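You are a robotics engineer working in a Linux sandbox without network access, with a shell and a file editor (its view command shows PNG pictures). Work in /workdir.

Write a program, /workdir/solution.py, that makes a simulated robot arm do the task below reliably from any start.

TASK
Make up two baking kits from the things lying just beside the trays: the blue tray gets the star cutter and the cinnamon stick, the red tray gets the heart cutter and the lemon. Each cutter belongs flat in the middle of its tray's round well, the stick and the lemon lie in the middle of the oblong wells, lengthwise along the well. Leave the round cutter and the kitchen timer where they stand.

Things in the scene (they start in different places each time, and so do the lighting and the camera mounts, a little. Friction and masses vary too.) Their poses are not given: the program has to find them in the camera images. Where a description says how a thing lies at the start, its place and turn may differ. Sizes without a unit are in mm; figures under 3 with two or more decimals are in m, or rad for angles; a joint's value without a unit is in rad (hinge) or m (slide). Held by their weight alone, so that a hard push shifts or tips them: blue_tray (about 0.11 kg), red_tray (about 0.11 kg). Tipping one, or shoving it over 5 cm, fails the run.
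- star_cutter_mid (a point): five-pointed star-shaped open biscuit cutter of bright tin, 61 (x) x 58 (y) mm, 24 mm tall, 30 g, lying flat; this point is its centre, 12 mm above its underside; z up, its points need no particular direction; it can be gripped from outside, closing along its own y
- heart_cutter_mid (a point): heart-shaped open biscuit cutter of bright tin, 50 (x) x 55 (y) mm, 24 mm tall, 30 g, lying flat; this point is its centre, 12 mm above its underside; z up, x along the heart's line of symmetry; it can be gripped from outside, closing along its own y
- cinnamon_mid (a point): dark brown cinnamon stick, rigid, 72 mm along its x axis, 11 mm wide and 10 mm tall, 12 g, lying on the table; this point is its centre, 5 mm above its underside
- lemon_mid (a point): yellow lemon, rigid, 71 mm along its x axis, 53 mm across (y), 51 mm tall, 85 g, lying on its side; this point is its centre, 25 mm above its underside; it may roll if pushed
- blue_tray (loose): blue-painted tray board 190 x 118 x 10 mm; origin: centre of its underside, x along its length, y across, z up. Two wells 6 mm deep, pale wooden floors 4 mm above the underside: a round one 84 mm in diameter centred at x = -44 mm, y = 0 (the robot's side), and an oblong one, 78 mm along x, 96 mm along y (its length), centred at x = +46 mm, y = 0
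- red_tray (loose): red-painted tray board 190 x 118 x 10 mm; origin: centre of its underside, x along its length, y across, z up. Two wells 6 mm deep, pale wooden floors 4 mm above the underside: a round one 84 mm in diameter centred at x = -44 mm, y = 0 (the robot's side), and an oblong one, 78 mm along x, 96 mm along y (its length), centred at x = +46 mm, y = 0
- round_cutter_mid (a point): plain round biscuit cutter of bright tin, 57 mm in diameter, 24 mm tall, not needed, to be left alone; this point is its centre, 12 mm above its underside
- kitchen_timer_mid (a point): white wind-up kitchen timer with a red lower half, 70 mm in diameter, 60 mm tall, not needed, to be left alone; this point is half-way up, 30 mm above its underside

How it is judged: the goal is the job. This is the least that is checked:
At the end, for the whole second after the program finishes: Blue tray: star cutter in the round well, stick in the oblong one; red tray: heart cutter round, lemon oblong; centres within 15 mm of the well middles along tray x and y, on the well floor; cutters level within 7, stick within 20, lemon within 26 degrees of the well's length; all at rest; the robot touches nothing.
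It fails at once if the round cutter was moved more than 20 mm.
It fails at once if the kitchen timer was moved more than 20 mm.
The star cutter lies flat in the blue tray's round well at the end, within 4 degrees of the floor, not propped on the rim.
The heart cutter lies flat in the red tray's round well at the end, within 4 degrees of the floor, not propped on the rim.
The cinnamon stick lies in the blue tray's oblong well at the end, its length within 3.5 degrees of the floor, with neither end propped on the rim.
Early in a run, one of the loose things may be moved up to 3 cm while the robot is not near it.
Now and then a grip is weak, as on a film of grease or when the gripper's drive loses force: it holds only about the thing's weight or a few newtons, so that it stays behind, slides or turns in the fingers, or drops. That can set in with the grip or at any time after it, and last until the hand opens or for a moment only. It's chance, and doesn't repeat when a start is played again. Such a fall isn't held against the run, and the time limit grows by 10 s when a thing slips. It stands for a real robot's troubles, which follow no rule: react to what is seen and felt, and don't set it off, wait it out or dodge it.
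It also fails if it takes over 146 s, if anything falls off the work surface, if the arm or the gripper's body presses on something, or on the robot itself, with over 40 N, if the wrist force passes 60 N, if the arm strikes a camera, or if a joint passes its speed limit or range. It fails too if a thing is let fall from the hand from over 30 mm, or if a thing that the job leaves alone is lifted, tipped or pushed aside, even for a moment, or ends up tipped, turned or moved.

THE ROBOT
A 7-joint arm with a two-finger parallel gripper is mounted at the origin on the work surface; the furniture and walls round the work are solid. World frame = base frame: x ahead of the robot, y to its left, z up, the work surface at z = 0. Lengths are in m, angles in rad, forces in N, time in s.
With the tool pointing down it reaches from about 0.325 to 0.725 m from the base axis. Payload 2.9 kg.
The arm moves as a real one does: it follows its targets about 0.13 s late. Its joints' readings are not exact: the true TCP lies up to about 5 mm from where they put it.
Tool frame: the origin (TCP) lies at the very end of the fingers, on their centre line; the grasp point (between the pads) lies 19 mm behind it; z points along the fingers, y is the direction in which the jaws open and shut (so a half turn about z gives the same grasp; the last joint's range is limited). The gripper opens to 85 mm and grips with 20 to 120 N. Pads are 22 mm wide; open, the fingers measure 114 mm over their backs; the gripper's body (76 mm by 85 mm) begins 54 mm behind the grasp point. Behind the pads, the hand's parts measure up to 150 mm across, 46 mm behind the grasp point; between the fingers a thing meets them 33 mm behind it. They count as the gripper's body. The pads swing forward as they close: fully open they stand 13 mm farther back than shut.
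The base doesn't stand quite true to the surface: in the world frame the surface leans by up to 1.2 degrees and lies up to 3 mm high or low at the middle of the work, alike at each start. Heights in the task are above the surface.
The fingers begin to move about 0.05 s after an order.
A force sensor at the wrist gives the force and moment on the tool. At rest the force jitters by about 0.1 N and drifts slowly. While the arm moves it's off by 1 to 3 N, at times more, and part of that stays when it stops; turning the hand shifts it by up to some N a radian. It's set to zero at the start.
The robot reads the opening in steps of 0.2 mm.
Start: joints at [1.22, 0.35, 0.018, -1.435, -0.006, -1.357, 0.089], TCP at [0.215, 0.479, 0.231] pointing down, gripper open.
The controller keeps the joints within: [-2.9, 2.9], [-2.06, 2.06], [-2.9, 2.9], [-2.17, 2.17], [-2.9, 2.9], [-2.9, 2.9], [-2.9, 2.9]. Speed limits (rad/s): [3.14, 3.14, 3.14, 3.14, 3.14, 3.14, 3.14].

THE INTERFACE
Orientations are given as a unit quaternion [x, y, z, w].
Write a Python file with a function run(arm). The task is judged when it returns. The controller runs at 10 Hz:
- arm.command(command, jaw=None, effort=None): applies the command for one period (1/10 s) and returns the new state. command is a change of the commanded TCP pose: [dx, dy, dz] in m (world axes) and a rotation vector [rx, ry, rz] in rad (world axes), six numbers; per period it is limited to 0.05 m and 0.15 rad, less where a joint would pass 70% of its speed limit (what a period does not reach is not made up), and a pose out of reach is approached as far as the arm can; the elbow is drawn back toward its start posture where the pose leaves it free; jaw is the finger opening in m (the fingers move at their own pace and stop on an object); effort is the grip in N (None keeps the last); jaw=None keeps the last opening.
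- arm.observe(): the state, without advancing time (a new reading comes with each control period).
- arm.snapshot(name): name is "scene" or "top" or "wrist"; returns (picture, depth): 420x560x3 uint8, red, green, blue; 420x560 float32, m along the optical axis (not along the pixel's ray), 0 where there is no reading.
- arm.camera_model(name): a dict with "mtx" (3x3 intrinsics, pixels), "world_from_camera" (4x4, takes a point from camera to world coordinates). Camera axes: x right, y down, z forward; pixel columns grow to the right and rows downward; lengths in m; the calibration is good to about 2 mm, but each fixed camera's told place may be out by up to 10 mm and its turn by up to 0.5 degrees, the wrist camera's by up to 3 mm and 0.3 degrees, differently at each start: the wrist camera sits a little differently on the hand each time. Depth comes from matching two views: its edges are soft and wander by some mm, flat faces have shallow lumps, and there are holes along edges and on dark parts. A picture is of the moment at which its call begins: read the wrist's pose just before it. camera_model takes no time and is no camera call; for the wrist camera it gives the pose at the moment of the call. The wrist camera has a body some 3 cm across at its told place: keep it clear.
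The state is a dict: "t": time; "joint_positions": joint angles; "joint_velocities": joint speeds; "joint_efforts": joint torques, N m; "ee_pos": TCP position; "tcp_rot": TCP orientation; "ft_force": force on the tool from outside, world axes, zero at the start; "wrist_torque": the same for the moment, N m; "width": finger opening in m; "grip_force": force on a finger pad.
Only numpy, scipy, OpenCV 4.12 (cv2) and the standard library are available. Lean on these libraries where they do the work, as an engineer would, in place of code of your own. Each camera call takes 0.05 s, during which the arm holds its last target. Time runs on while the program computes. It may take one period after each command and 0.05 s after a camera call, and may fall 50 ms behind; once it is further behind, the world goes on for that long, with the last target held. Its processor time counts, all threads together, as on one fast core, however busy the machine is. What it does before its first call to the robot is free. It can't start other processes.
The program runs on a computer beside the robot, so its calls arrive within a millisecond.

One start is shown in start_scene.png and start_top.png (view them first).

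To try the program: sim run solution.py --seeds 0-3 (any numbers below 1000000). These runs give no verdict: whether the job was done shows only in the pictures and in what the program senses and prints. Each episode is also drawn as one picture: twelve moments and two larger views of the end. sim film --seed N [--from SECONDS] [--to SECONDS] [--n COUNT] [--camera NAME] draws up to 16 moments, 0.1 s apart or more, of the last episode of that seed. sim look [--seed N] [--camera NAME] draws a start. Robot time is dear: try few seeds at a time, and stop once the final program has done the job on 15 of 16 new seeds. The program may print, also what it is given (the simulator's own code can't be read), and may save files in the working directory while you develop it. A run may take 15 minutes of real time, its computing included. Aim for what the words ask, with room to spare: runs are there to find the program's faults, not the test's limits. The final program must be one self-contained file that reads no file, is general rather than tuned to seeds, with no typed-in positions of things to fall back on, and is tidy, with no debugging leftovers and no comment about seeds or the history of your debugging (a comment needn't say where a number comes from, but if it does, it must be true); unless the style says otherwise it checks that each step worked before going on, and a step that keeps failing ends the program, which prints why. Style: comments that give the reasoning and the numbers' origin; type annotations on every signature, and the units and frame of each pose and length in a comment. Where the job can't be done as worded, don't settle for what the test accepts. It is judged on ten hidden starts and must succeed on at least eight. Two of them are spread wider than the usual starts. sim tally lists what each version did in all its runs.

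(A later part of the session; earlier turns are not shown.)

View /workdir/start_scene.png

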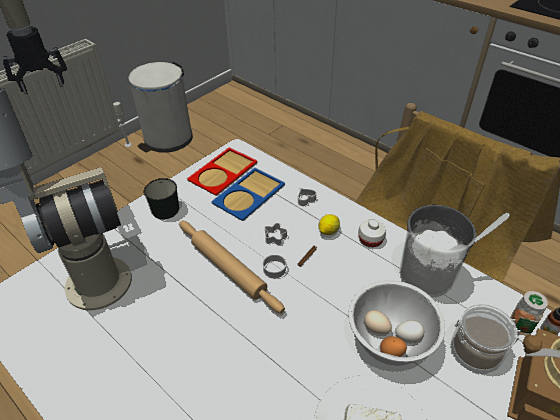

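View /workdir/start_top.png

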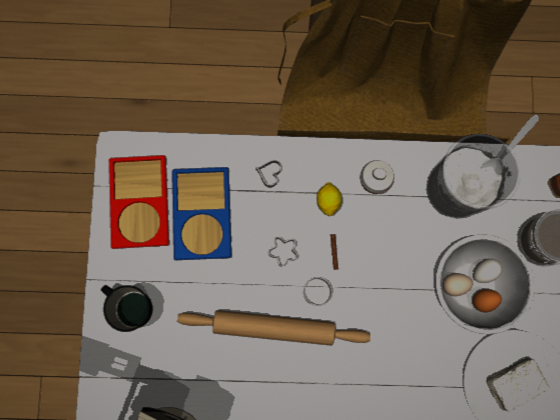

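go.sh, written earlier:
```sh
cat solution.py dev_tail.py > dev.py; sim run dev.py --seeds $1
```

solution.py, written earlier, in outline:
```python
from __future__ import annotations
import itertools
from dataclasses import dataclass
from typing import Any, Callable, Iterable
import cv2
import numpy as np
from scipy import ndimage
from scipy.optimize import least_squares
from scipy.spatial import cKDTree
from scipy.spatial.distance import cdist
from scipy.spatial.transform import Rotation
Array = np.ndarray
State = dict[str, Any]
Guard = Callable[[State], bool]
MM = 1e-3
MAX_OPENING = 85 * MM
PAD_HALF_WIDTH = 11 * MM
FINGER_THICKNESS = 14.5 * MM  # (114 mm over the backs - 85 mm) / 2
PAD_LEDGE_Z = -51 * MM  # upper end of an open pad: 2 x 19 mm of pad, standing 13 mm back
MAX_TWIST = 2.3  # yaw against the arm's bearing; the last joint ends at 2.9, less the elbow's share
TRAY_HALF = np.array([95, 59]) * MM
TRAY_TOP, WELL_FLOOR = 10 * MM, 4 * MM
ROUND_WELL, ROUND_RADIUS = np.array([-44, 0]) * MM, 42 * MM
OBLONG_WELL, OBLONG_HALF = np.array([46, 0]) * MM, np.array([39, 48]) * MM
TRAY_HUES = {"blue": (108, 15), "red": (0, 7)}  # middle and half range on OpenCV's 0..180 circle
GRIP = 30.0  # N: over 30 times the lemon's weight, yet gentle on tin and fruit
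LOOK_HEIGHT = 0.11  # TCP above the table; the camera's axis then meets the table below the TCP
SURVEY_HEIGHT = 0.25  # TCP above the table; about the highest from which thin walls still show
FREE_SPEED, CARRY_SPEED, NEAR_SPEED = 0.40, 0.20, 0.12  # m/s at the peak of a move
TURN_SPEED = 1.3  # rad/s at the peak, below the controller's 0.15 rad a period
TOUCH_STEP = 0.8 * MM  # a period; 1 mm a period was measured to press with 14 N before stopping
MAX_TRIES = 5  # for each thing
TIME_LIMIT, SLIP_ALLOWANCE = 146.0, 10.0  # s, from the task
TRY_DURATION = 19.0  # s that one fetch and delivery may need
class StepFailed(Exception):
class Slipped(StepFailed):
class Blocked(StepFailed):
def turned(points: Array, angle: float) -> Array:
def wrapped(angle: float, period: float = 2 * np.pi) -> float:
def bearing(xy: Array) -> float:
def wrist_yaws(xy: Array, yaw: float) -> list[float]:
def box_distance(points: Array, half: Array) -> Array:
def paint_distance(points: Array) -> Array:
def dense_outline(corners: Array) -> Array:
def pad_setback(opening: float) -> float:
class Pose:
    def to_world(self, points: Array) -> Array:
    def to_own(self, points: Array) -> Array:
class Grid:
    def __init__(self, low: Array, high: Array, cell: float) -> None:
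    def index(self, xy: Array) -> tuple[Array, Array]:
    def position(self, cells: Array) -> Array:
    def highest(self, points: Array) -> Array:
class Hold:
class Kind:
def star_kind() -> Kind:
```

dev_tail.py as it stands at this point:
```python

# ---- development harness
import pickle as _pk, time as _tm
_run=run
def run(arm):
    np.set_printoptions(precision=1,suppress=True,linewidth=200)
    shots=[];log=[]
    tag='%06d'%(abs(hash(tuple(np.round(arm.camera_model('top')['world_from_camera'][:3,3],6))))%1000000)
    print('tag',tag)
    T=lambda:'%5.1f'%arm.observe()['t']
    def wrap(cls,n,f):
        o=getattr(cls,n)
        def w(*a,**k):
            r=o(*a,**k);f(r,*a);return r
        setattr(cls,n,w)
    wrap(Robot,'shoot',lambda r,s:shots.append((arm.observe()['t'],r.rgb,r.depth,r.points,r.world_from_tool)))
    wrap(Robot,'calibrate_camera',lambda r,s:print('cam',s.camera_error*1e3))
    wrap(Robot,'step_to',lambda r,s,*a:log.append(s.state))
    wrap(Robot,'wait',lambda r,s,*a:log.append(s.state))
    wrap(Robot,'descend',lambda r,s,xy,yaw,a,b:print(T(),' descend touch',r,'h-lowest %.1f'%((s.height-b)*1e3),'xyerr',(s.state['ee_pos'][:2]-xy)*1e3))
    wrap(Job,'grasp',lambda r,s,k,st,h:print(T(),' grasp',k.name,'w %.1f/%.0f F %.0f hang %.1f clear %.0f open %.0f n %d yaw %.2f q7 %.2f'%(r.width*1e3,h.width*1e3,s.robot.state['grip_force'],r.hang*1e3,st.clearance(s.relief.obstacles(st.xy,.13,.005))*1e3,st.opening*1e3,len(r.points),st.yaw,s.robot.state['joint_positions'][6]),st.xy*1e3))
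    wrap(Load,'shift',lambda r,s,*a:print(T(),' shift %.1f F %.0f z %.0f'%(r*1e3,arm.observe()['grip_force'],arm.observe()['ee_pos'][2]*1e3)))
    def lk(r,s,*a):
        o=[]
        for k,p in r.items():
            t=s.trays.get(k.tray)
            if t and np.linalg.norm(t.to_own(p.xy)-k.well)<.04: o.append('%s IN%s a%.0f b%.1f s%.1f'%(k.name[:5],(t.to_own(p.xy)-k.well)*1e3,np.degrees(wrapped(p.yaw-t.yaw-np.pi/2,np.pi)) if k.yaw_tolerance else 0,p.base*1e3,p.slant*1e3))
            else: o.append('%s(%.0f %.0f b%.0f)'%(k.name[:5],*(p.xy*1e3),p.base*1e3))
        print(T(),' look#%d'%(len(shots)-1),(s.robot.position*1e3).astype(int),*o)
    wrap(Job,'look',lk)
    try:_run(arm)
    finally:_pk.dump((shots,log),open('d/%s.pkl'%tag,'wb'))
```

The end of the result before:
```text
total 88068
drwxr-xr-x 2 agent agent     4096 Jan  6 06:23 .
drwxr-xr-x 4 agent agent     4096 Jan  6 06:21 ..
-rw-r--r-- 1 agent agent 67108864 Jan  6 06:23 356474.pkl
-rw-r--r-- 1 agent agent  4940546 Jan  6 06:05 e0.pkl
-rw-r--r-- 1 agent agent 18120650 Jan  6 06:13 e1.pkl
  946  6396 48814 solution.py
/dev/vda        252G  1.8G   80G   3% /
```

```bash
cd /workdir; rm d/356474.pkl; python3 - <<'E'
s=open('dev_tail.py').read()
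s=s.replace("    finally:_pk.dump((shots,log),open('d/%s.pkl'%tag,'wb'))","""    finally:
        _pk.dump(log,open('d/%s_log.pkl'%tag,'wb'))
        for i,x in enumerate(shots):_pk.dump(x,open('d/%s_%02d.pkl'%(tag,i),'wb'))""")
open('dev_tail.py','w').write(s)
E
time bash go.sh 2-5
```

```text
seed 2: ran (91.24 s, 2.24 s of it while the program computed)
  peaks (forces smoothed over 0.04 s; joint_speed as a share of its limit): {'wrist_N': 8.8, 'joint_speed': 0.65}
  printed:
    tag 651385
    cam [-1.4 -0.2  0.6]
      3.4  look#1 [426  -7 259]
      5.6  look#2 [ 527 -117  254] heart(366 -343 b0) cinna(530 -312 b0)
      8.1  look#3 [ 336 -328  256] heart(365 -344 b0) lemon(376 -274 b1)
     10.5  look#4 [ 129 -478  258]
     12.4  look#5 [ 122 -559  256]
     14.5  look#6 [ 470 -401  254] heart(366 -343 b0) star (504 -442 b0) cinna(529 -313 b0)
     17.1  look#7 [ 359 -338  115] heart(366 -343 b0) lemon(376 -274 b1)
     20.0  descend touch False h-lowest 0.0 xyerr [ 0.1 -0.1]
     20.4  grasp heart cutter w 47.3/48 F 39 hang 5.9 clear 25 open 66 n 1939 yaw 1.18 q7 -1.83 [ 360.8 -338.7]
    [ 21.4 s] heart cutter: it slipped out of the fingers
     22.8  look#9 [ 361 -339  115] heart(367 -341 b0) lemon(377 -274 b1)
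     23.5  look#10 [ 361 -337  116] heart(367 -341 b0) star (504 -441 b0) lemon(377 -274 b1)
     25.8  descend touch False h-lowest 0.0 xyerr [-0.4  0.3]
     26.3  grasp heart cutter w 47.7/48 F 32 hang 5.9 clear 28 open 66 n 2123 yaw 1.25 q7 -1.92 [ 360.9 -337.3]
     27.5  shift 1.1 F 31 z 77
     31.3  shift 1.1 F 31 z 77
     33.3  descend touch True h-lowest 3.3 xyerr [-0.1 -0. ]
     35.4  look#15 [ 475 -115  114] heart IN[-0.8 -0.4] a0 b3.3 s1.1
    [ 35.2 s] heart cutter: in place
     38.4  look#16 [ 507 -442  158] star (504 -441 b0)
     41.5  descend touch False h-lowest 0.0 xyerr [ 0.1 -0. ]
     42.1  grasp star cutter w 56.8/59 F 9 hang 3.8 clear 4 open 77 n 2724 yaw 1.19 q7 -1.79 [ 507.1 -441.8]
     44.1  shift 1.0 F 8 z 136
     50.1  shift 1.0 F 8 z 135
     53.0  descend touch False h-lowest 0.0 xyerr [ 0.2 -0. ]
     55.1  look#21 [462  35 114] star  IN[ 0.7 -0.3] a0 b3.6 s0.6
    [ 54.9 s] star cutter: in place
     58.9  look#22 [ 536 -327  114] cinna(529 -312 b0)
     62.1  descend touch False h-lowest -0.0 xyerr [ 0.4 -0.2]
     62.5  grasp cinnamon stick w 9.2/11 F 31 hang 2.4 clear 18 open 29 n 155 yaw -1.07 q7 0.60 [ 540.7 -332.7]
     63.9  shift 2.5 F 31 z 83
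     67.8  shift 2.2 F 31 z 81
     69.7  descend touch True h-lowest 4.7 xyerr [-0. -0.]
     71.8  look#27 [547   5 113] star  IN[ 0.9 -1.5] a0 b3.6 s0.6 cinna IN[0.1 0.7] a0 b4.7 s0.4
    [ 71.6 s] cinnamon stick: in place
     74.3  look#28 [ 376 -274  115] lemon(376 -273 b0)
     76.7  descend touch False h-lowest 0.0 xyerr [-0.1  0.1]
     77.2  grasp lemon w 50.1/53 F 30 hang 7.0 clear 64 open 71 n 6153 yaw -0.54 q7 -0.00 [ 376.  -273.2]
     78.4  shift 0.7 F 31 z 71
     82.8  shift 0.8 F 31 z 69
     84.5  descend touch True h-lowest 4.5 xyerr [ 0.1 -0.1]
     86.5  look#33 [ 570 -126  113] heart IN[-0.5 -0.7] a0 b3.5 s1.0 lemon IN[ 0.7 -0.2] a1 b4.7 s0.0
    [ 86.4 s] lemon: in place
     89.8  look#34 [514 -44 254] heart IN[-0.5 -0.4] a0 b1.8 s1.3 star  IN[ 0.6 -0.9] a0 b2.0 s2.2 cinna IN[0.  1.3] a0 b4.0 s0.6 lemon IN[ 0.8 -1.3] a-9 b4.9 s0.0
    [ 89.6 s] both kits are made up
seed 3: ran (107.08 s, 3.03 s of it while the program computed)
  peaks (forces smoothed over 0.04 s; joint_speed as a share of its limit): {'wrist_N': 14.55, 'joint_speed': 0.44}
  printed:
    tag 138520
    cam [ 0.7 -0.5 -0.9]
      3.5  look#1 [426 -16 255]
      5.8  look#2 [ 521 -157  253] star (442 -349 b0) cinna(558 -209 b0) lemon(581 -323 b1)
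      8.2  look#3 [ 312 -340  255] heart(293 -585 b9)
     10.7  look#4 [ 285 -579  115]
     12.1  look#5 [ 277 -553  256] star (295 -584 b17)
     13.0  look#6 [ 270 -548  256] star (295 -582 b14)
     14.6  look#7 [  52 -552  258]
     17.8  look#8 [ 487 -316  251] heart(574 -430 b0) star (441 -349 b0) cinna(558 -209 b0) lemon(580 -323 b1)
     20.4  look#9 [ 570 -420  111] heart(574 -429 b0)
     24.8  look#10 [ 567 -428  148] heart(573 -430 b0)
     28.1  descend touch False h-lowest 0.0 xyerr [ 0.6 -0.5]
     28.5  grasp heart cutter w 47.9/48 F 31 hang 5.9 clear 36 open 66 n 2025 yaw 1.19 q7 -1.70 [ 565.9 -429.1]
     30.0  shift 1.1 F 31 z 93
     36.2  shift 1.1 F 31 z 93
     38.3  descend touch True h-lowest 3.8 xyerr [-0.1 -0.1]
     40.4  look#15 [405 101 115] heart IN[1.1 0.4] a0 b3.6 s1.0
    [ 40.2 s] heart cutter: in place
     43.3  look#16 [ 442 -345  111] star (442 -349 b0)
     45.9  descend touch False h-lowest 0.0 xyerr [-0.   0.1]
     46.4  grasp star cutter w 55.6/59 F 32 hang 3.8 clear 61 open 77 n 2878 yaw -0.26 q7 -0.33 [ 442.9 -346.1]
     47.7  shift 1.0 F 31 z 76
     53.0  shift 1.0 F 31 z 77
     55.0  descend touch True h-lowest 3.2 xyerr [-0.1  0.2]
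     57.1  look#21 [405 -43 114] star  IN[0.5 0.9] a0 b3.7 s0.5
    [ 56.9 s] star cutter: in place
     58.7  look#22 [ 557 -211  115] cinna(558 -210 b0)
     61.1  descend touch False h-lowest 0.0 xyerr [-0.1  1.5]
     61.6  grasp cinnamon stick w 9.5/11 F 31 hang 2.4 clear 33 open 29 n 312 yaw 0.50 q7 -0.76 [ 557.7 -209.8]
     62.3  shift 1.4 F 31 z 32
     66.2  shift 1.3 F 31 z 34
     68.5  descend touch True h-lowest 3.2 xyerr [ 1.  -0.1]
     70.6  look#27 [495 -46 114] star  IN[0.6 1.6] a0 b3.6 s0.5 cinna IN[ 0.5 -0.1] a1 b4.6 s0.4
    [ 70.4 s] cinnamon stick: in place
     74.7  look#28 [ 580 -322  113] lemon(580 -322 b1)
     77.7  descend touch False h-lowest 0.0 xyerr [ 0.2 -0.1]
     78.3  grasp lemon w 50.2/53 F 31 hang 7.0 clear 1000 open 71 n 6030 yaw -1.11 q7 0.69 [ 580.1 -321.8]
     79.0  shift 0.7 F 31 z 40
     83.5  shift 1.6 F 31 z 41
     84.7  descend touch True h-lowest 7.3 xyerr [0.3 0.6]
     86.8  look#33 [494  88 112] heart IN[1.2 0.5] a0 b3.6 s1.2 lemon IN[-5.3  2.2] a-19 b4.8 s0.0
    [ 86.6 s] lemon: once put down it is 19 degrees askew in its well
     87.5  look#34 [494  88 114] heart IN[1.1 0.5] a0 b3.8 s1.2 lemon IN[-5.4  2.1] a-20 b4.7 s0.0
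     88.6  look#35 [491  90 117] heart IN[1.  0.5] a0 b3.8 s0.9 lemon IN[-5.5  2.2] a-14 b4.8 s0.0
     90.7  descend touch False h-lowest 0.0 xyerr [-0.5  0. ]
     91.1  grasp lemon w 50.1/53 F 31 hang 7.0 clear 10 open 61 n 6104 yaw -1.88 q7 2.12 [490.5  90.8]
     92.0  shift 0.7 F 31 z 53
     93.2  shift 0.7 F 31 z 55
     94.8  descend touch True h-lowest 4.1 xyerr [-0.4 -0.1]
     96.8  look#40 [494  88 113] heart IN[1.2 0.2] a0 b3.6 s1.0 lemon IN[-0.1  0.1] a-5 b4.7 s0.0
    [ 96.7 s] lemon: in place
    100.0  look#41 [449  22 254] heart IN[0.4 0.8] a0 b2.2 s1.9 star  IN[0.2 0.9] a0 b1.8 s2.2 cinna IN[ 0.6 -0.1] a0 b3.9 s0.7 lemon IN[ 0. -1.] a-14 b5.0 s0.0
    102.8  look#42 [493  87 113] heart IN[1.  1.5] a0 b2.7 s3.8 lemon IN[ 0.  -1.4] a-2 b4.8 s0.0
    [102.6 s] lemon: in place
    105.6  look#43 [450  22 256] heart IN[1.4 0.5] a0 b2.1 s2.2 star  IN[0.2 0.8] a0 b1.8 s2.4 cinna IN[ 0.7 -0.3] a0 b4.0 s0.5 lemon IN[-0.  -0.9] a-10 b5.0 s0.0
    [105.4 s] both kits are made up
seed 4: ran (71.56 s, 1.76 s of it while the program computed)
  peaks (forces smoothed over 0.04 s; joint_speed as a share of its limit): {'wrist_N': 10.44, 'joint_speed': 0.48}
  printed:
    tag 987863
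    cam [ 1.1 -0.6  2.6]
      3.5  look#1 [426  -7 248]
      5.7  look#2 [ 512 -163  253] star (495 -279 b0) cinna(563 -140 b0) lemon(584 -234 b1)
      8.2  look#3 [ 309 -328  255] heart(404 -270 b0)
     10.0  look#4 [ 407 -263  113] heart(405 -270 b0) star (495 -279 b0)
     12.4  descend touch False h-lowest 0.0 xyerr [0.  0.4]
     12.9  grasp heart cutter w 47.7/48 F 32 hang 5.9 clear 21 open 66 n 1971 yaw -0.14 q7 -0.36 [ 408.  -263.9]
     13.6  shift 1.0 F 31 z 33
     16.0  shift 1.0 F 31 z 35
     17.5  descend touch True h-lowest 3.2 xyerr [-0.5  0.1]
     20.3  look#9 [388 -93 115] heart IN[0.2 0.5] a0 b3.4 s0.9
    [ 20.1 s] heart cutter: in place
     22.6  look#10 [ 491 -280  111] star (495 -279 b0) lemon(585 -233 b1)
     25.2  descend touch False h-lowest -0.0 xyerr [-0.1  0.1]
     25.8  grasp star cutter w 55.9/59 F 32 hang 3.8 clear 16 open 77 n 2673 yaw -0.86 q7 0.42 [ 492.9 -281.3]
     26.8  shift 1.1 F 32 z 56
     33.2  shift 1.1 F 32 z 58
     35.4  descend touch True h-lowest 3.4 xyerr [-0.2 -0. ]
     37.5  look#15 [468  50 114] star  IN[0.6 0.4] a0 b3.5 s0.9
    [ 37.3 s] star cutter: in place
     41.1  look#16 [ 562 -140  113] cinna(564 -140 b1)
     44.1  descend touch False h-lowest -0.0 xyerr [ 0.5 -0.1]
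     44.5  grasp cinnamon stick w 9.5/11 F 31 hang 2.4 clear 14 open 29 n 234 yaw -1.31 q7 1.13 [ 563.8 -139.9]
     45.3  shift 1.5 F 31 z 30
     48.3  shift 1.4 F 31 z 28
     49.8  descend touch True h-lowest 4.7 xyerr [ 0.2 -0.1]
     51.8  look#21 [555  44 111] star  IN[ 0.6 -0. ] a0 b3.7 s0.6 cinna IN[0.4 0. ] a0 b4.8 s0.4
    [ 51.7 s] cinnamon stick: in place
     55.2  look#22 [ 584 -232  113] lemon(583 -234 b1)
     57.6  descend touch False h-lowest 0.0 xyerr [-0.1  0. ]
     58.2  grasp lemon w 50.7/53 F 31 hang 7.0 clear 66 open 71 n 5831 yaw -0.05 q7 -0.21 [ 582.9 -234. ]
     58.9  shift 0.7 F 31 z 33
     63.0  shift 0.7 F 31 z 36
     65.0  descend touch True h-lowest 3.9 xyerr [ 0.5 -0.1]
     67.1  look#27 [ 471 -103  114] heart IN[0.3 1.3] a0 b3.6 s0.8 lemon IN[0.6 0.3] a3 b4.7 s0.0
    [ 66.9 s] lemon: in place
     70.2  look#28 [468 -26 254] heart IN[0.  1.2] a0 b1.8 s1.7 star  IN[0.5 0.1] a0 b2.3 s2.6 cinna IN[0.4 0.6] a1 b4.3 s0.3 lemon IN[0.2 0.5] a2 b4.8 s0.0
    [ 70.0 s] both kits are made up
seed 5: ran (69.57 s, 1.67 s of it while the program computed)
  peaks (forces smoothed over 0.04 s; joint_speed as a share of its limit): {'wrist_N': 10.99, 'joint_speed': 0.35}
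  printed:
    tag 501151
    cam [2.9 0.2 1.3]
      3.5  look#1 [426 -10 251] heart(483 -210 b0)
      5.8  look#2 [ 515 -150  255] heart(482 -211 b0) star (364 -416 b0) cinna(605 -188 b0)
      8.2  look#3 [ 315 -328  256] star (363 -418 b0) lemon(349 -306 b1)
     10.0  look#4 [ 473 -210  114] heart(483 -211 b0)
     12.4  descend touch False h-lowest 0.0 xyerr [-0.2 -0.1]
     12.8  grasp heart cutter w 54.1/55 F 33 hang 4.6 clear 15 open 73 n 2073 yaw -0.02 q7 -0.32 [ 473.6 -210.7]
     13.6  shift 1.1 F 32 z 32
     17.0  shift 1.1 F 32 z 34
     18.5  descend touch True h-lowest 3.7 xyerr [-0.9 -0.2]
     20.6  look#9 [454  86 114] heart IN[-1.2 -0.2] a0 b3.4 s1.0
    [ 20.4 s] heart cutter: in place
     23.8  look#10 [ 363 -414  115] star (363 -417 b0)
     26.5  descend touch False h-lowest 0.0 xyerr [ 0.3 -0.2]
     27.0  grasp star cutter w 56.7/59 F 33 hang 3.8 clear 20 open 77 n 2603 yaw -0.28 q7 -0.50 [ 363.9 -414.5]
     28.2  shift 1.1 F 33 z 66
     33.0  shift 1.0 F 33 z 64
     34.7  descend touch True h-lowest 4.4 xyerr [-0.2  0. ]
     36.8  look#15 [401 -77 114] star  IN[-0.1  0.8] a0 b3.5 s0.8
    [ 36.6 s] star cutter: in place
     38.5  look#16 [ 606 -185  115] cinna(606 -187 b1)
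     40.9  descend touch False h-lowest 0.0 xyerr [-0.3  0.3]
     41.4  grasp cinnamon stick w 9.5/11 F 31 hang 2.4 clear 47 open 29 n 271 yaw 0.45 q7 -0.63 [ 605.6 -187. ]
     42.2  shift 1.4 F 31 z 38
     45.9  shift 1.3 F 31 z 40
     48.1  descend touch True h-lowest 3.6 xyerr [ 1.1 -0.1]
     50.1  look#21 [492 -85 115] star  IN[-0.   1.2] a0 b3.4 s0.5 cinna IN[ 0.7 -0.6] a-1 b4.6 s0.8
    [ 50.0 s] cinnamon stick: in place
     52.6  look#22 [ 349 -305  115] lemon(349 -306 b0)
     55.1  descend touch False h-lowest 0.0 xyerr [-0.   0.2]
     55.6  grasp lemon w 49.7/53 F 30 hang 7.0 clear 45 open 71 n 6140 yaw 1.08 q7 -1.74 [ 349.4 -306. ]
     56.4  shift 0.7 F 31 z 42
     61.6  shift 0.8 F 31 z 41
     63.0  descend touch True h-lowest 4.5 xyerr [-0.1 -0. ]
     65.1  look#27 [553  76 113] heart IN[-1.  -0.2] a0 b3.6 s0.8 lemon IN[-0.8 -0.3] a-0 b4.7 s0.0
    [ 64.9 s] lemon: in place
     68.2  look#28 [476   0 255] heart IN[-1.1 -0.4] a0 b1.6 s1.8 star  IN[0.5 1.4] a0 b1.6 s1.7 cinna IN[ 1.1 -0.2] a-0 b4.0 s1.0 lemon IN[-0.6  0.8] a-8 b4.5 s0.0
    [ 68.0 s] both kits are made up
seed 2 drawn, picture: /workdir/pics/film_7_2.png
seed 3 drawn, picture: /workdir/pics/film_7_3.png
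seed 4 drawn, picture: /workdir/pics/film_7_4.png
seed 5 drawn, picture: /workdir/pics/film_7_5.png
4 run

real	3m27.979s
user	0m0.033s
sys	0m0.008s
```

View /workdir/pics/film_7_3.png

```bash
cd /workdir; sim film --seed 2 --from 38 --to 48 --n 6; cat > off.py <<'E'
import pickle,glob,numpy as np,cv2
from solution import *
np.set_printoptions(precision=1,suppress=True,linewidth=220)
def shot(tag,i): return Shot(*pickle.load(open(f'd/{tag}_{i:02d}.pkl','rb'))[1:])
def log(tag): return pickle.load(open(f'd/{tag}_log.pkl','rb'))
def pic(tag,i,hi=.06):
    s=shot(tag,i);v=View(s);c=cv2.applyColorMap((np.clip((v.height+.005)/hi,0,1)*255).astype('u1'),cv2.COLORMAP_TURBO);c[~v.valid]//=3
    return np.hstack([s.rgb[...,::-1],c])
def sheet(l):
    t=[pic(*a) for a in l]
    if len(t)%2:t.append(t[0]*0)
    cv2.imwrite('m.png',cv2.resize(np.vstack([np.hstack(t[i:i+2]) for i in range(0,len(t),2)]),None,fx=.8,fy=.8,interpolation=cv2.INTER_AREA))
def trace(tag,a,b):
    for s in log(tag):
        if a<=s['t']<=b: print('%.1f'%s['t'],s['ee_pos']*1e3,'w %.1f F %.1f'%(s['width']*1e3,s['grip_force']),s['ft_force'])
E
python3 -c "
from off import *
sheet([('138520',3),('138520',29),('138520',31),('138520',33),('651385',16,.2),('651385',23)])
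trace('651385',20.1,21.4);trace('138520',82,85)
L=log('651385');s=max(L,key=lambda s:abs(s['joint_velocities']).max());print(s)
"; ls -t pics | head -1
```

View /workdir/m.png

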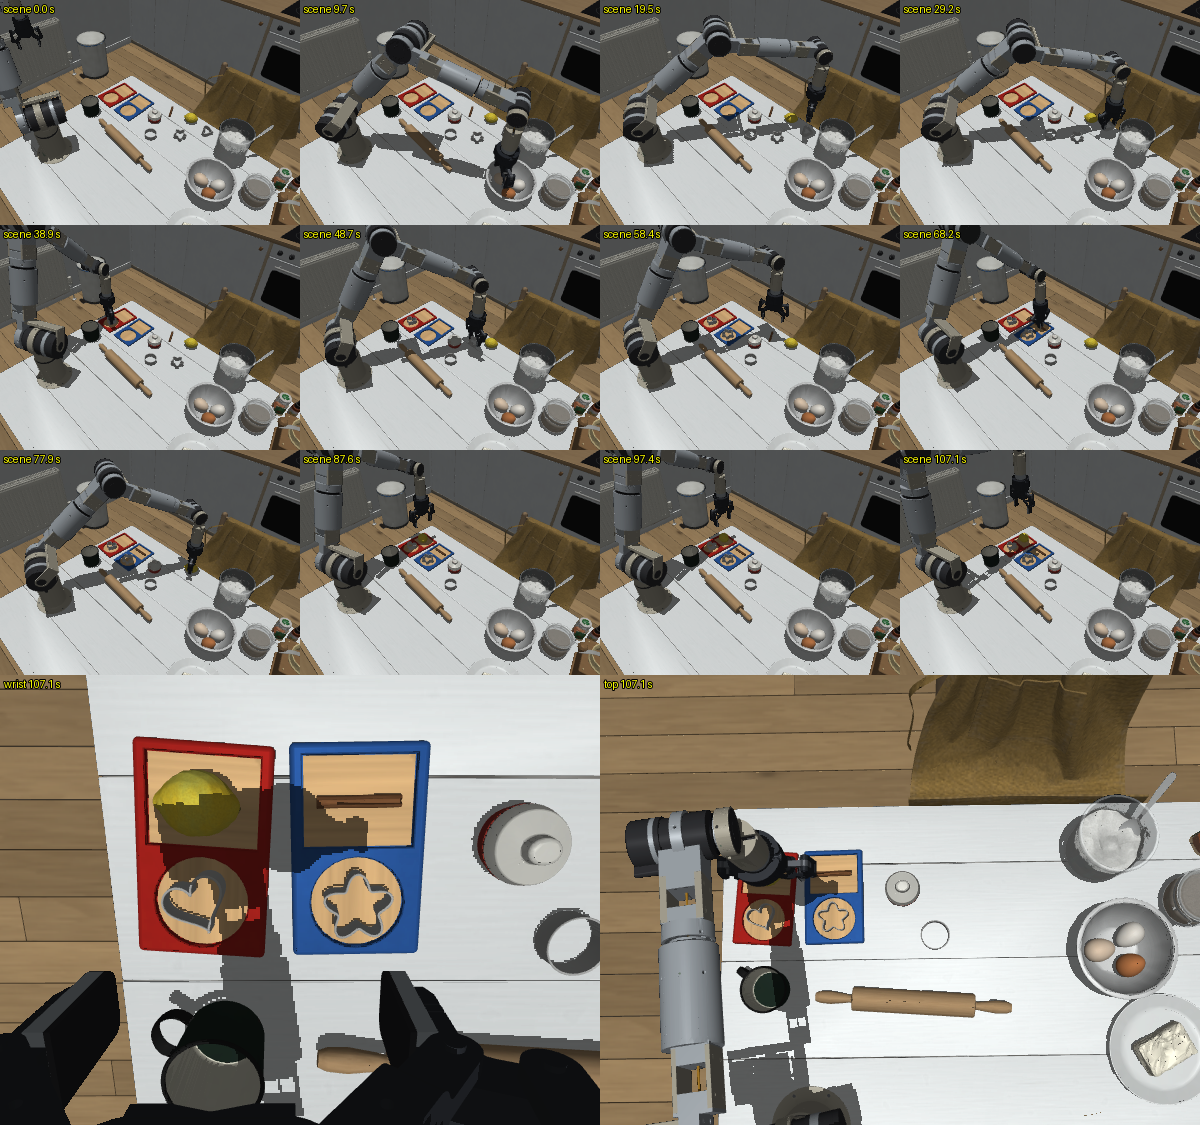

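```text
picture: /workdir/pics/part_0_2.png
20.2 [ 361.2 -339.    11.9] w 47.7 F 30.9 [0.2 0.3 1.8]
20.3 [ 361.4 -339.2   11.7] w 47.7 F 31.2 [ 0.3 -0.2  2.6]
20.4 [ 361.4 -339.2   11.6] w 47.3 F 39.3 [ 0.7 -0.2  2.5]
20.6 [ 361.1 -338.9   11.3] w 48.5 F 0.7 [ 0.3 -0.3 -0.2]
20.6 [ 361.  -338.8   11.4] w 48.5 F 0.7 [ 0.3 -0.3 -0.7]
20.8 [ 360.4 -338.5   15.6] w 48.5 F 0.5 [ 0.3  0.5 -0.4]
20.9 [ 360.7 -338.8   24.8] w 48.4 F 0.4 [ 0.1 -0.4 -0.3]
20.9 [ 361.1 -339.1   35.9] w 37.0 F 0.0 [ 0.6 -0.7 -0. ]
21.1 [ 361.3 -339.2   47.2] w 21.1 F 0.0 [0.2 0.5 0.8]
21.4 [ 361.1 -339.    59.9] w 0.0 F 0.0 [ 0.1 -0.1 -0. ]
82.0 [500.6  82.8  41.4] w 48.2 F 31.0 [ 0.4 -0.2 -1. ]
82.1 [498.6  85.   41.2] w 48.2 F 31.0 [-0.2 -0.8 -0.5]
82.2 [497.1  86.6  41.2] w 48.2 F 31.0 [ 0. -1. -1.]
82.3 [496.1  87.6  41.1] w 48.2 F 31.0 [-0.1 -0.3 -1.1]
82.6 [495.2  88.1  41.2] w 48.2 F 31.1 [-0.2 -1.1 -1. ]
82.7 [494.9  89.6  41. ] w 48.2 F 31.1 [-0.4 -0.5 -0.9]
82.8 [495.   89.6  41. ] w 48.2 F 31.1 [ 0.  -0.8 -0.8]
82.9 [495.1  89.2  41. ] w 48.2 F 31.1 [-0.1 -0.7 -0.9]
83.2 [495.3  88.7  41. ] w 48.2 F 31.1 [ 0.2 -0.5 -1.5]
83.5 [495.5  87.9  41.1] w 48.2 F 31.1 [ 0.3 -0.6 -1.3]
83.6 [495.6  88.2  40.9] w 48.2 F 31.1 [-0.3 -0.6 -1.2]
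83.7 [496.5  88.4  40. ] w 48.2 F 31.0 [-0.5 -0.3 -0.7]
83.8 [496.7  88.7  34.1] w 48.2 F 31.1 [-0.6 -1.1 -1.3]
83.9 [495.9  88.8  26. ] w 48.2 F 31.1 [-0.2 -0.4 -1.7]
84.2 [495.3  89.1  19.7] w 48.2 F 31.6 [-0.3 -0.1  6.3]
84.3 [495.3  89.1  19.7] w 48.2 F 31.6 [-0.7 -0.2  6.8]
84.4 [495.3  89.1  19.6] w 48.2 F 31.9 [-1.9  0.5 11.3]
84.5 [495.4  89.2  19.5] w 48.2 F 32.1 [-2.8  0.6 13.7]
84.7 [495.4  89.2  19.4] w 48.2 F 32.1 [-3.   0.4 13.8]
84.8 [495.1  89.   18.3] w 52.8 F 0.3 [ 0.1  0.  -1.4]
84.9 [494.5  88.7  18.2] w 57.8 F 0.0 [-0.3 -0.5 -0.6]
{'t': 72.6917, 'joint_positions': array([-0.2,  0.4,  0. , -1.7, -0. , -1. ,  0.8]), 'joint_velocities': array([-0.7, -0.2, -0. , -0.3, -0. ,  0.1, -2. ]), 'joint_efforts': array([ -2.2, -32.7,   1.6,   6.3,  -2. ,   0.9,  -0.1]), 'ee_pos': array([ 0.5, -0.1,  0.1]), 'tcp_rot': array([ 0.9, -0.5, -0. ,  0. ]), 'ft_force': array([ 0. , -0.8, -0.3]), 'wrist_torque': array([-0., -0., -0.]), 'grip_force': 0.0, 'width': 0.085008}
part_0_2.png
```

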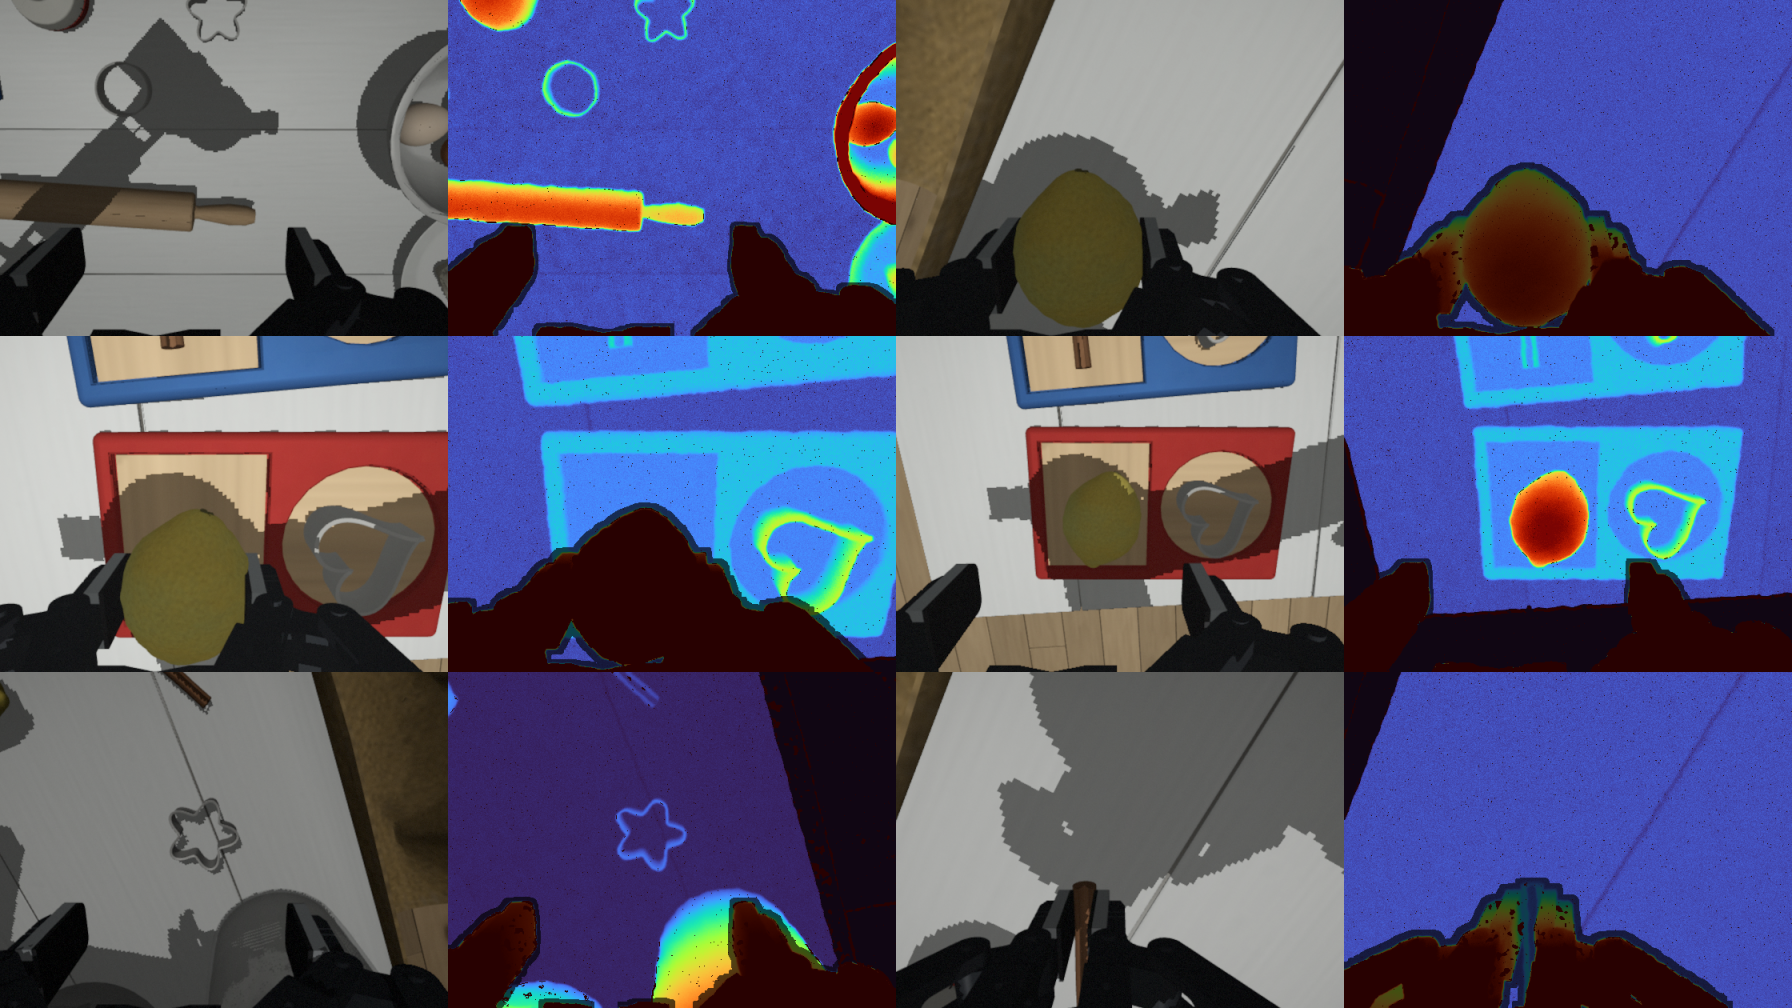

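View /workdir/pics/part_0_2.png

```bash
cd /workdir; cat > a3.py <<'E'
from off import *
print([(round(s['t'],1),round(s['width']*1e3,1),round(s['grip_force'])) for s in log('138520') if 78<s['t']<82][::2])
for i in(6,15,16,17,18):
    v=View(shot('651385',i));P=v.points[v.solid];o=Pose(np.array([.5071,-.4418]),1.19).to_own(P[:,:2]);r=np.hypot(*o.T)
    print(i,[(lo,(o[k][np.argsort(r[k])[[0,20]]]*1e3).astype(int).tolist()) for lo in(.04,.07,.1,.13,.15) if (k:=(P[:,2]>lo)&(P[:,2]<lo+.02)).sum()>30])
# lemon yaw variants
def variants(v):
    semi=np.array([33,26.5,25.5])*MM
    out=[]
    for pts in v.patches(v.coloured(27,8,90)&(v.height>.018)&v.solid):
        pose,(l,w)=long_axis(pts[:,:2])
        if not(.052<l<.08 and .038<w<.062):continue
        S=pts[::1+len(pts)//800];top=np.percentile(pts[:,2],97)
        for free,a,e in((0,33,2),(0,30,2),(1,31,2),(0,35,1.6),(1,35,1.6),(2,35,1.6)):
            def f(p):
                o=np.c_[Pose(p[:2],p[2]).to_own(S[:,:2]),S[:,2]-p[3]]/(p[4:7] if free else np.array([a,26.5,25.5])*MM)
                ee=p[7] if free==2 else e
                return (np.sqrt(abs(o[:,0])**ee+o[:,1]**2+o[:,2]**2)-1)*25
            r=least_squares(f,[*pose.xy,pose.yaw,top-.0255,a*MM,.0265,.0255,e],loss='soft_l1',x_scale=[MM,MM,.03,MM,MM,MM,MM,.1])
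            out.append((r.x[2],r.fun.std(),r.x))
    return out
for tag,ids in(('651385',(3,7,9,28,33,34)),('138520',(2,8,28,33,34,35,40,41,42,43)),('987863',(2,10,22,27,28)),('501151',(3,22,27,28))):
    for i in ids:
        o=variants(View(shot(tag,i)));print(tag,i,np.degrees([x[0] for x in o])%180,np.array([x[1] for x in o]),o[-1][2][3:]*1e3)
E
python3 a3.py
```

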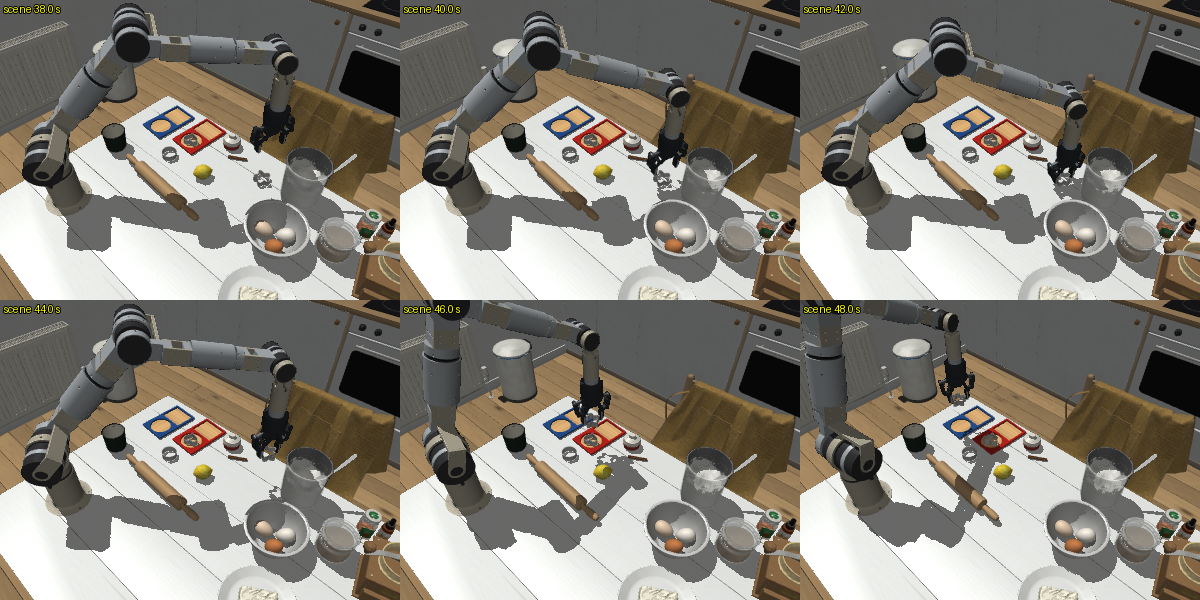

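```text
[(78.0, 50.2, 31), (78.2, 50.2, 31), (78.5, 50.2, 31), (78.7, 50.2, 31), (79.1, 50.2, 31), (79.3, 50.2, 31), (79.5, 50.2, 31), (79.7, 50.2, 31), (79.9, 50.2, 31), (80.1, 50.2, 31), (80.3, 50.2, 31), (80.5, 50.2, 31), (80.7, 50.2, 31), (80.9, 50.2, 31), (81.1, 50.2, 31), (81.3, 50.2, 31), (81.5, 50.2, 31), (81.7, 48.2, 31), (81.9, 48.2, 31)]
6 [(0.04, [[-142, 64], [170, 16]]), (0.07, [[-58, -34], [-102, -57]]), (0.1, [[-60, -30], [-51, -48]]), (0.13, [[-57, -33], [-58, -32]]), (0.15, [[-51, -34], [-54, -30]])]
15 [(0.04, [[221, 18], [222, 21]])]
16 [(0.04, [[-59, -32], [-56, -38]]), (0.07, [[-58, -32], [-58, -33]]), (0.1, [[-55, -36], [-59, -31]]), (0.13, [[-55, -34], [-55, -36]])]
17 []
18 [(0.04, [[-47, -68], [-48, -69]]), (0.07, [[-60, -30], [-61, -29]])]
651385 3 [151.9 151.5 156.3 153.6 144.4 156.1] [0.9 0.8 0.  0.8 0.  0. ] [-1.1e+08  4.2e+04  4.7e+04  1.1e+08  2.1e+03]
651385 7 [150.1 148.2 146.7 148.5  40.5 148. ] [0.8 0.7 0.  0.8 0.  0. ] [-1.8e+08  2.7e+04  6.0e+04  1.8e+08  2.3e+03]
651385 9 [148.8 148.7 146.9 146.7  40.6 147.9] [0.8 0.7 0.  0.8 0.  0. ] [-1.8e+08  2.7e+04  5.8e+04  1.8e+08  2.3e+03]
651385 28 [148.8 149.2  63.5 149.4  55.8 153.7] [0.8 0.8 0.  0.7 0.  0. ] [-95028153.8     37355.7     43002.1  95028206.4      2075. ]
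651385 33 [ 86.   85.6 176.8  85.8  80.2  87.3] [0.7 0.8 0.  0.7 0.  0. ] [-1.7e+08  3.5e+04  5.7e+04  1.7e+08  2.2e+03]
651385 34 [75.5 78.9 74.8 69.4 12.8 78.5] [0.8 0.7 0.  0.8 0.  0. ] [-1.8e+08  1.4e+04  6.1e+04  1.8e+08  2.5e+03]
138520 2 [118.9 118.4  37.7 119.8 131.1 127.3] [0.8 0.9 0.  0.7 0.  0. ] [-1.8e+08  3.6e+04  5.8e+04  1.8e+08  2.2e+03]
138520 8 [123.3 119.2 120.  127.4  29.  120.9] [0.8 0.7 0.  0.8 0.  0. ] [-99882720.9     19596.6     44448.2  99882773.3      2288.2]
138520 28 [116.3 116.8  29.8 115.8 119.7 119.9] [0.8 0.7 0.  0.8 0.  0. ] [-1.8e+08  2.1e+04  6.1e+04  1.8e+08  2.4e+03]
138520 33 [ 67.1  68.7 156.7  61.7  47.9  62.4] [0.7 0.6 0.  0.8 0.  0. ] [-2.0e+08  2.1e+04  6.2e+04  2.0e+08  2.4e+03]
138520 34 [66.2 67.4 62.4 60.6 48.9 63.3] [0.8 0.6 0.  0.8 0.  0. ] [-2.0e+08  2.1e+04  6.2e+04  2.0e+08  2.4e+03]
138520 35 [72.1 72.2 77.9 76.2 79.1 77.7] [0.8 0.7 0.  0.8 0.  0. ] [-2.2e+08  1.8e+04  6.6e+04  2.2e+08  2.4e+03]
138520 40 [80.8 83.  85.9 78.7 91.7 82.3] [0.8 0.6 0.  0.8 0.  0. ] [-2.1e+08  1.8e+04  6.3e+04  2.1e+08  2.4e+03]
138520 41 [ 72.5  79.3  74.7  68.4 171.1  75.1] [0.8 0.7 0.  0.8 0.  0. ] [-1.9e+08  2.2e+04  6.1e+04  1.9e+08  2.3e+03]
138520 42 [ 84.3  86.   90.2  85.5 172.2  89.3] [0.8 0.9 0.  0.7 0.  0. ] [-1.1e+08  4.8e+04  4.6e+04  1.1e+08  2.0e+03]
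138520 43 [ 76.2  81.5 170.1  69.6 160.4  76.3] [0.9 0.7 0.  0.8 0.  0. ] [-1.9e+08  2.3e+04  6.0e+04  1.9e+08  2.3e+03]
987863 2 [11.7  3.8 10.3 19.6 94.6  4.7] [0.9 0.7 0.  0.9 0.  0. ] [-1.9e+08  1.9e+04  6.4e+04  1.9e+08  2.4e+03]
987863 10 [ 10.5   5.3 176.7  11.2 171.7 176.5] [0.8 0.8 0.  0.8 0.  0. ] [-3.2e+08  2.7e+04  7.3e+04  3.2e+08  2.3e+03]
987863 22 [177.  179.6  89.6 174.6 179.  179.9] [0.7 0.6 0.  0.8 0.  0. ] [-1.8e+08  1.9e+04  6.0e+04  1.8e+08  2.4e+03]
987863 27 [89.5 90.1 93.2 88.9 90.9 91.6] [0.7 0.6 0.  0.7 0.  0. ] [-1.7e+08  2.0e+04  5.8e+04  1.7e+08  2.4e+03]
987863 28 [88.  90.2 93.1 98.4 95.  91. ] [0.8 0.7 0.  0.8 0.  0. ] [-1.9e+08  2.5e+04  6.1e+04  1.9e+08  2.3e+03]
501151 3 [ 48.4  55.1  52.8  43.4 139.2  53.6] [0.9 0.7 0.  0.8 0.  0. ] [-1.9e+08  2.8e+04  6.1e+04  1.9e+08  2.3e+03]
501151 22 [62.  61.1 64.7 63.2 65.3 65.2] [0.7 0.7 0.  0.7 0.  0. ] [-1.9e+08  2.6e+04  6.1e+04  1.9e+08  2.3e+03]
501151 27 [ 84.1  83.7 175.5  83.8  81.8  87.3] [0.8 0.8 0.  0.7 0.  0. ] [-2.2e+08  2.7e+04  6.5e+04  2.2e+08  2.3e+03]
501151 28 [ 76.6  78.1  74.5  66.2 150.   78.6] [0.9 0.7 0.  0.9 0.  0. ] [-1.8e+08  1.8e+04  6.0e+04  1.8e+08  2.4e+03]
```

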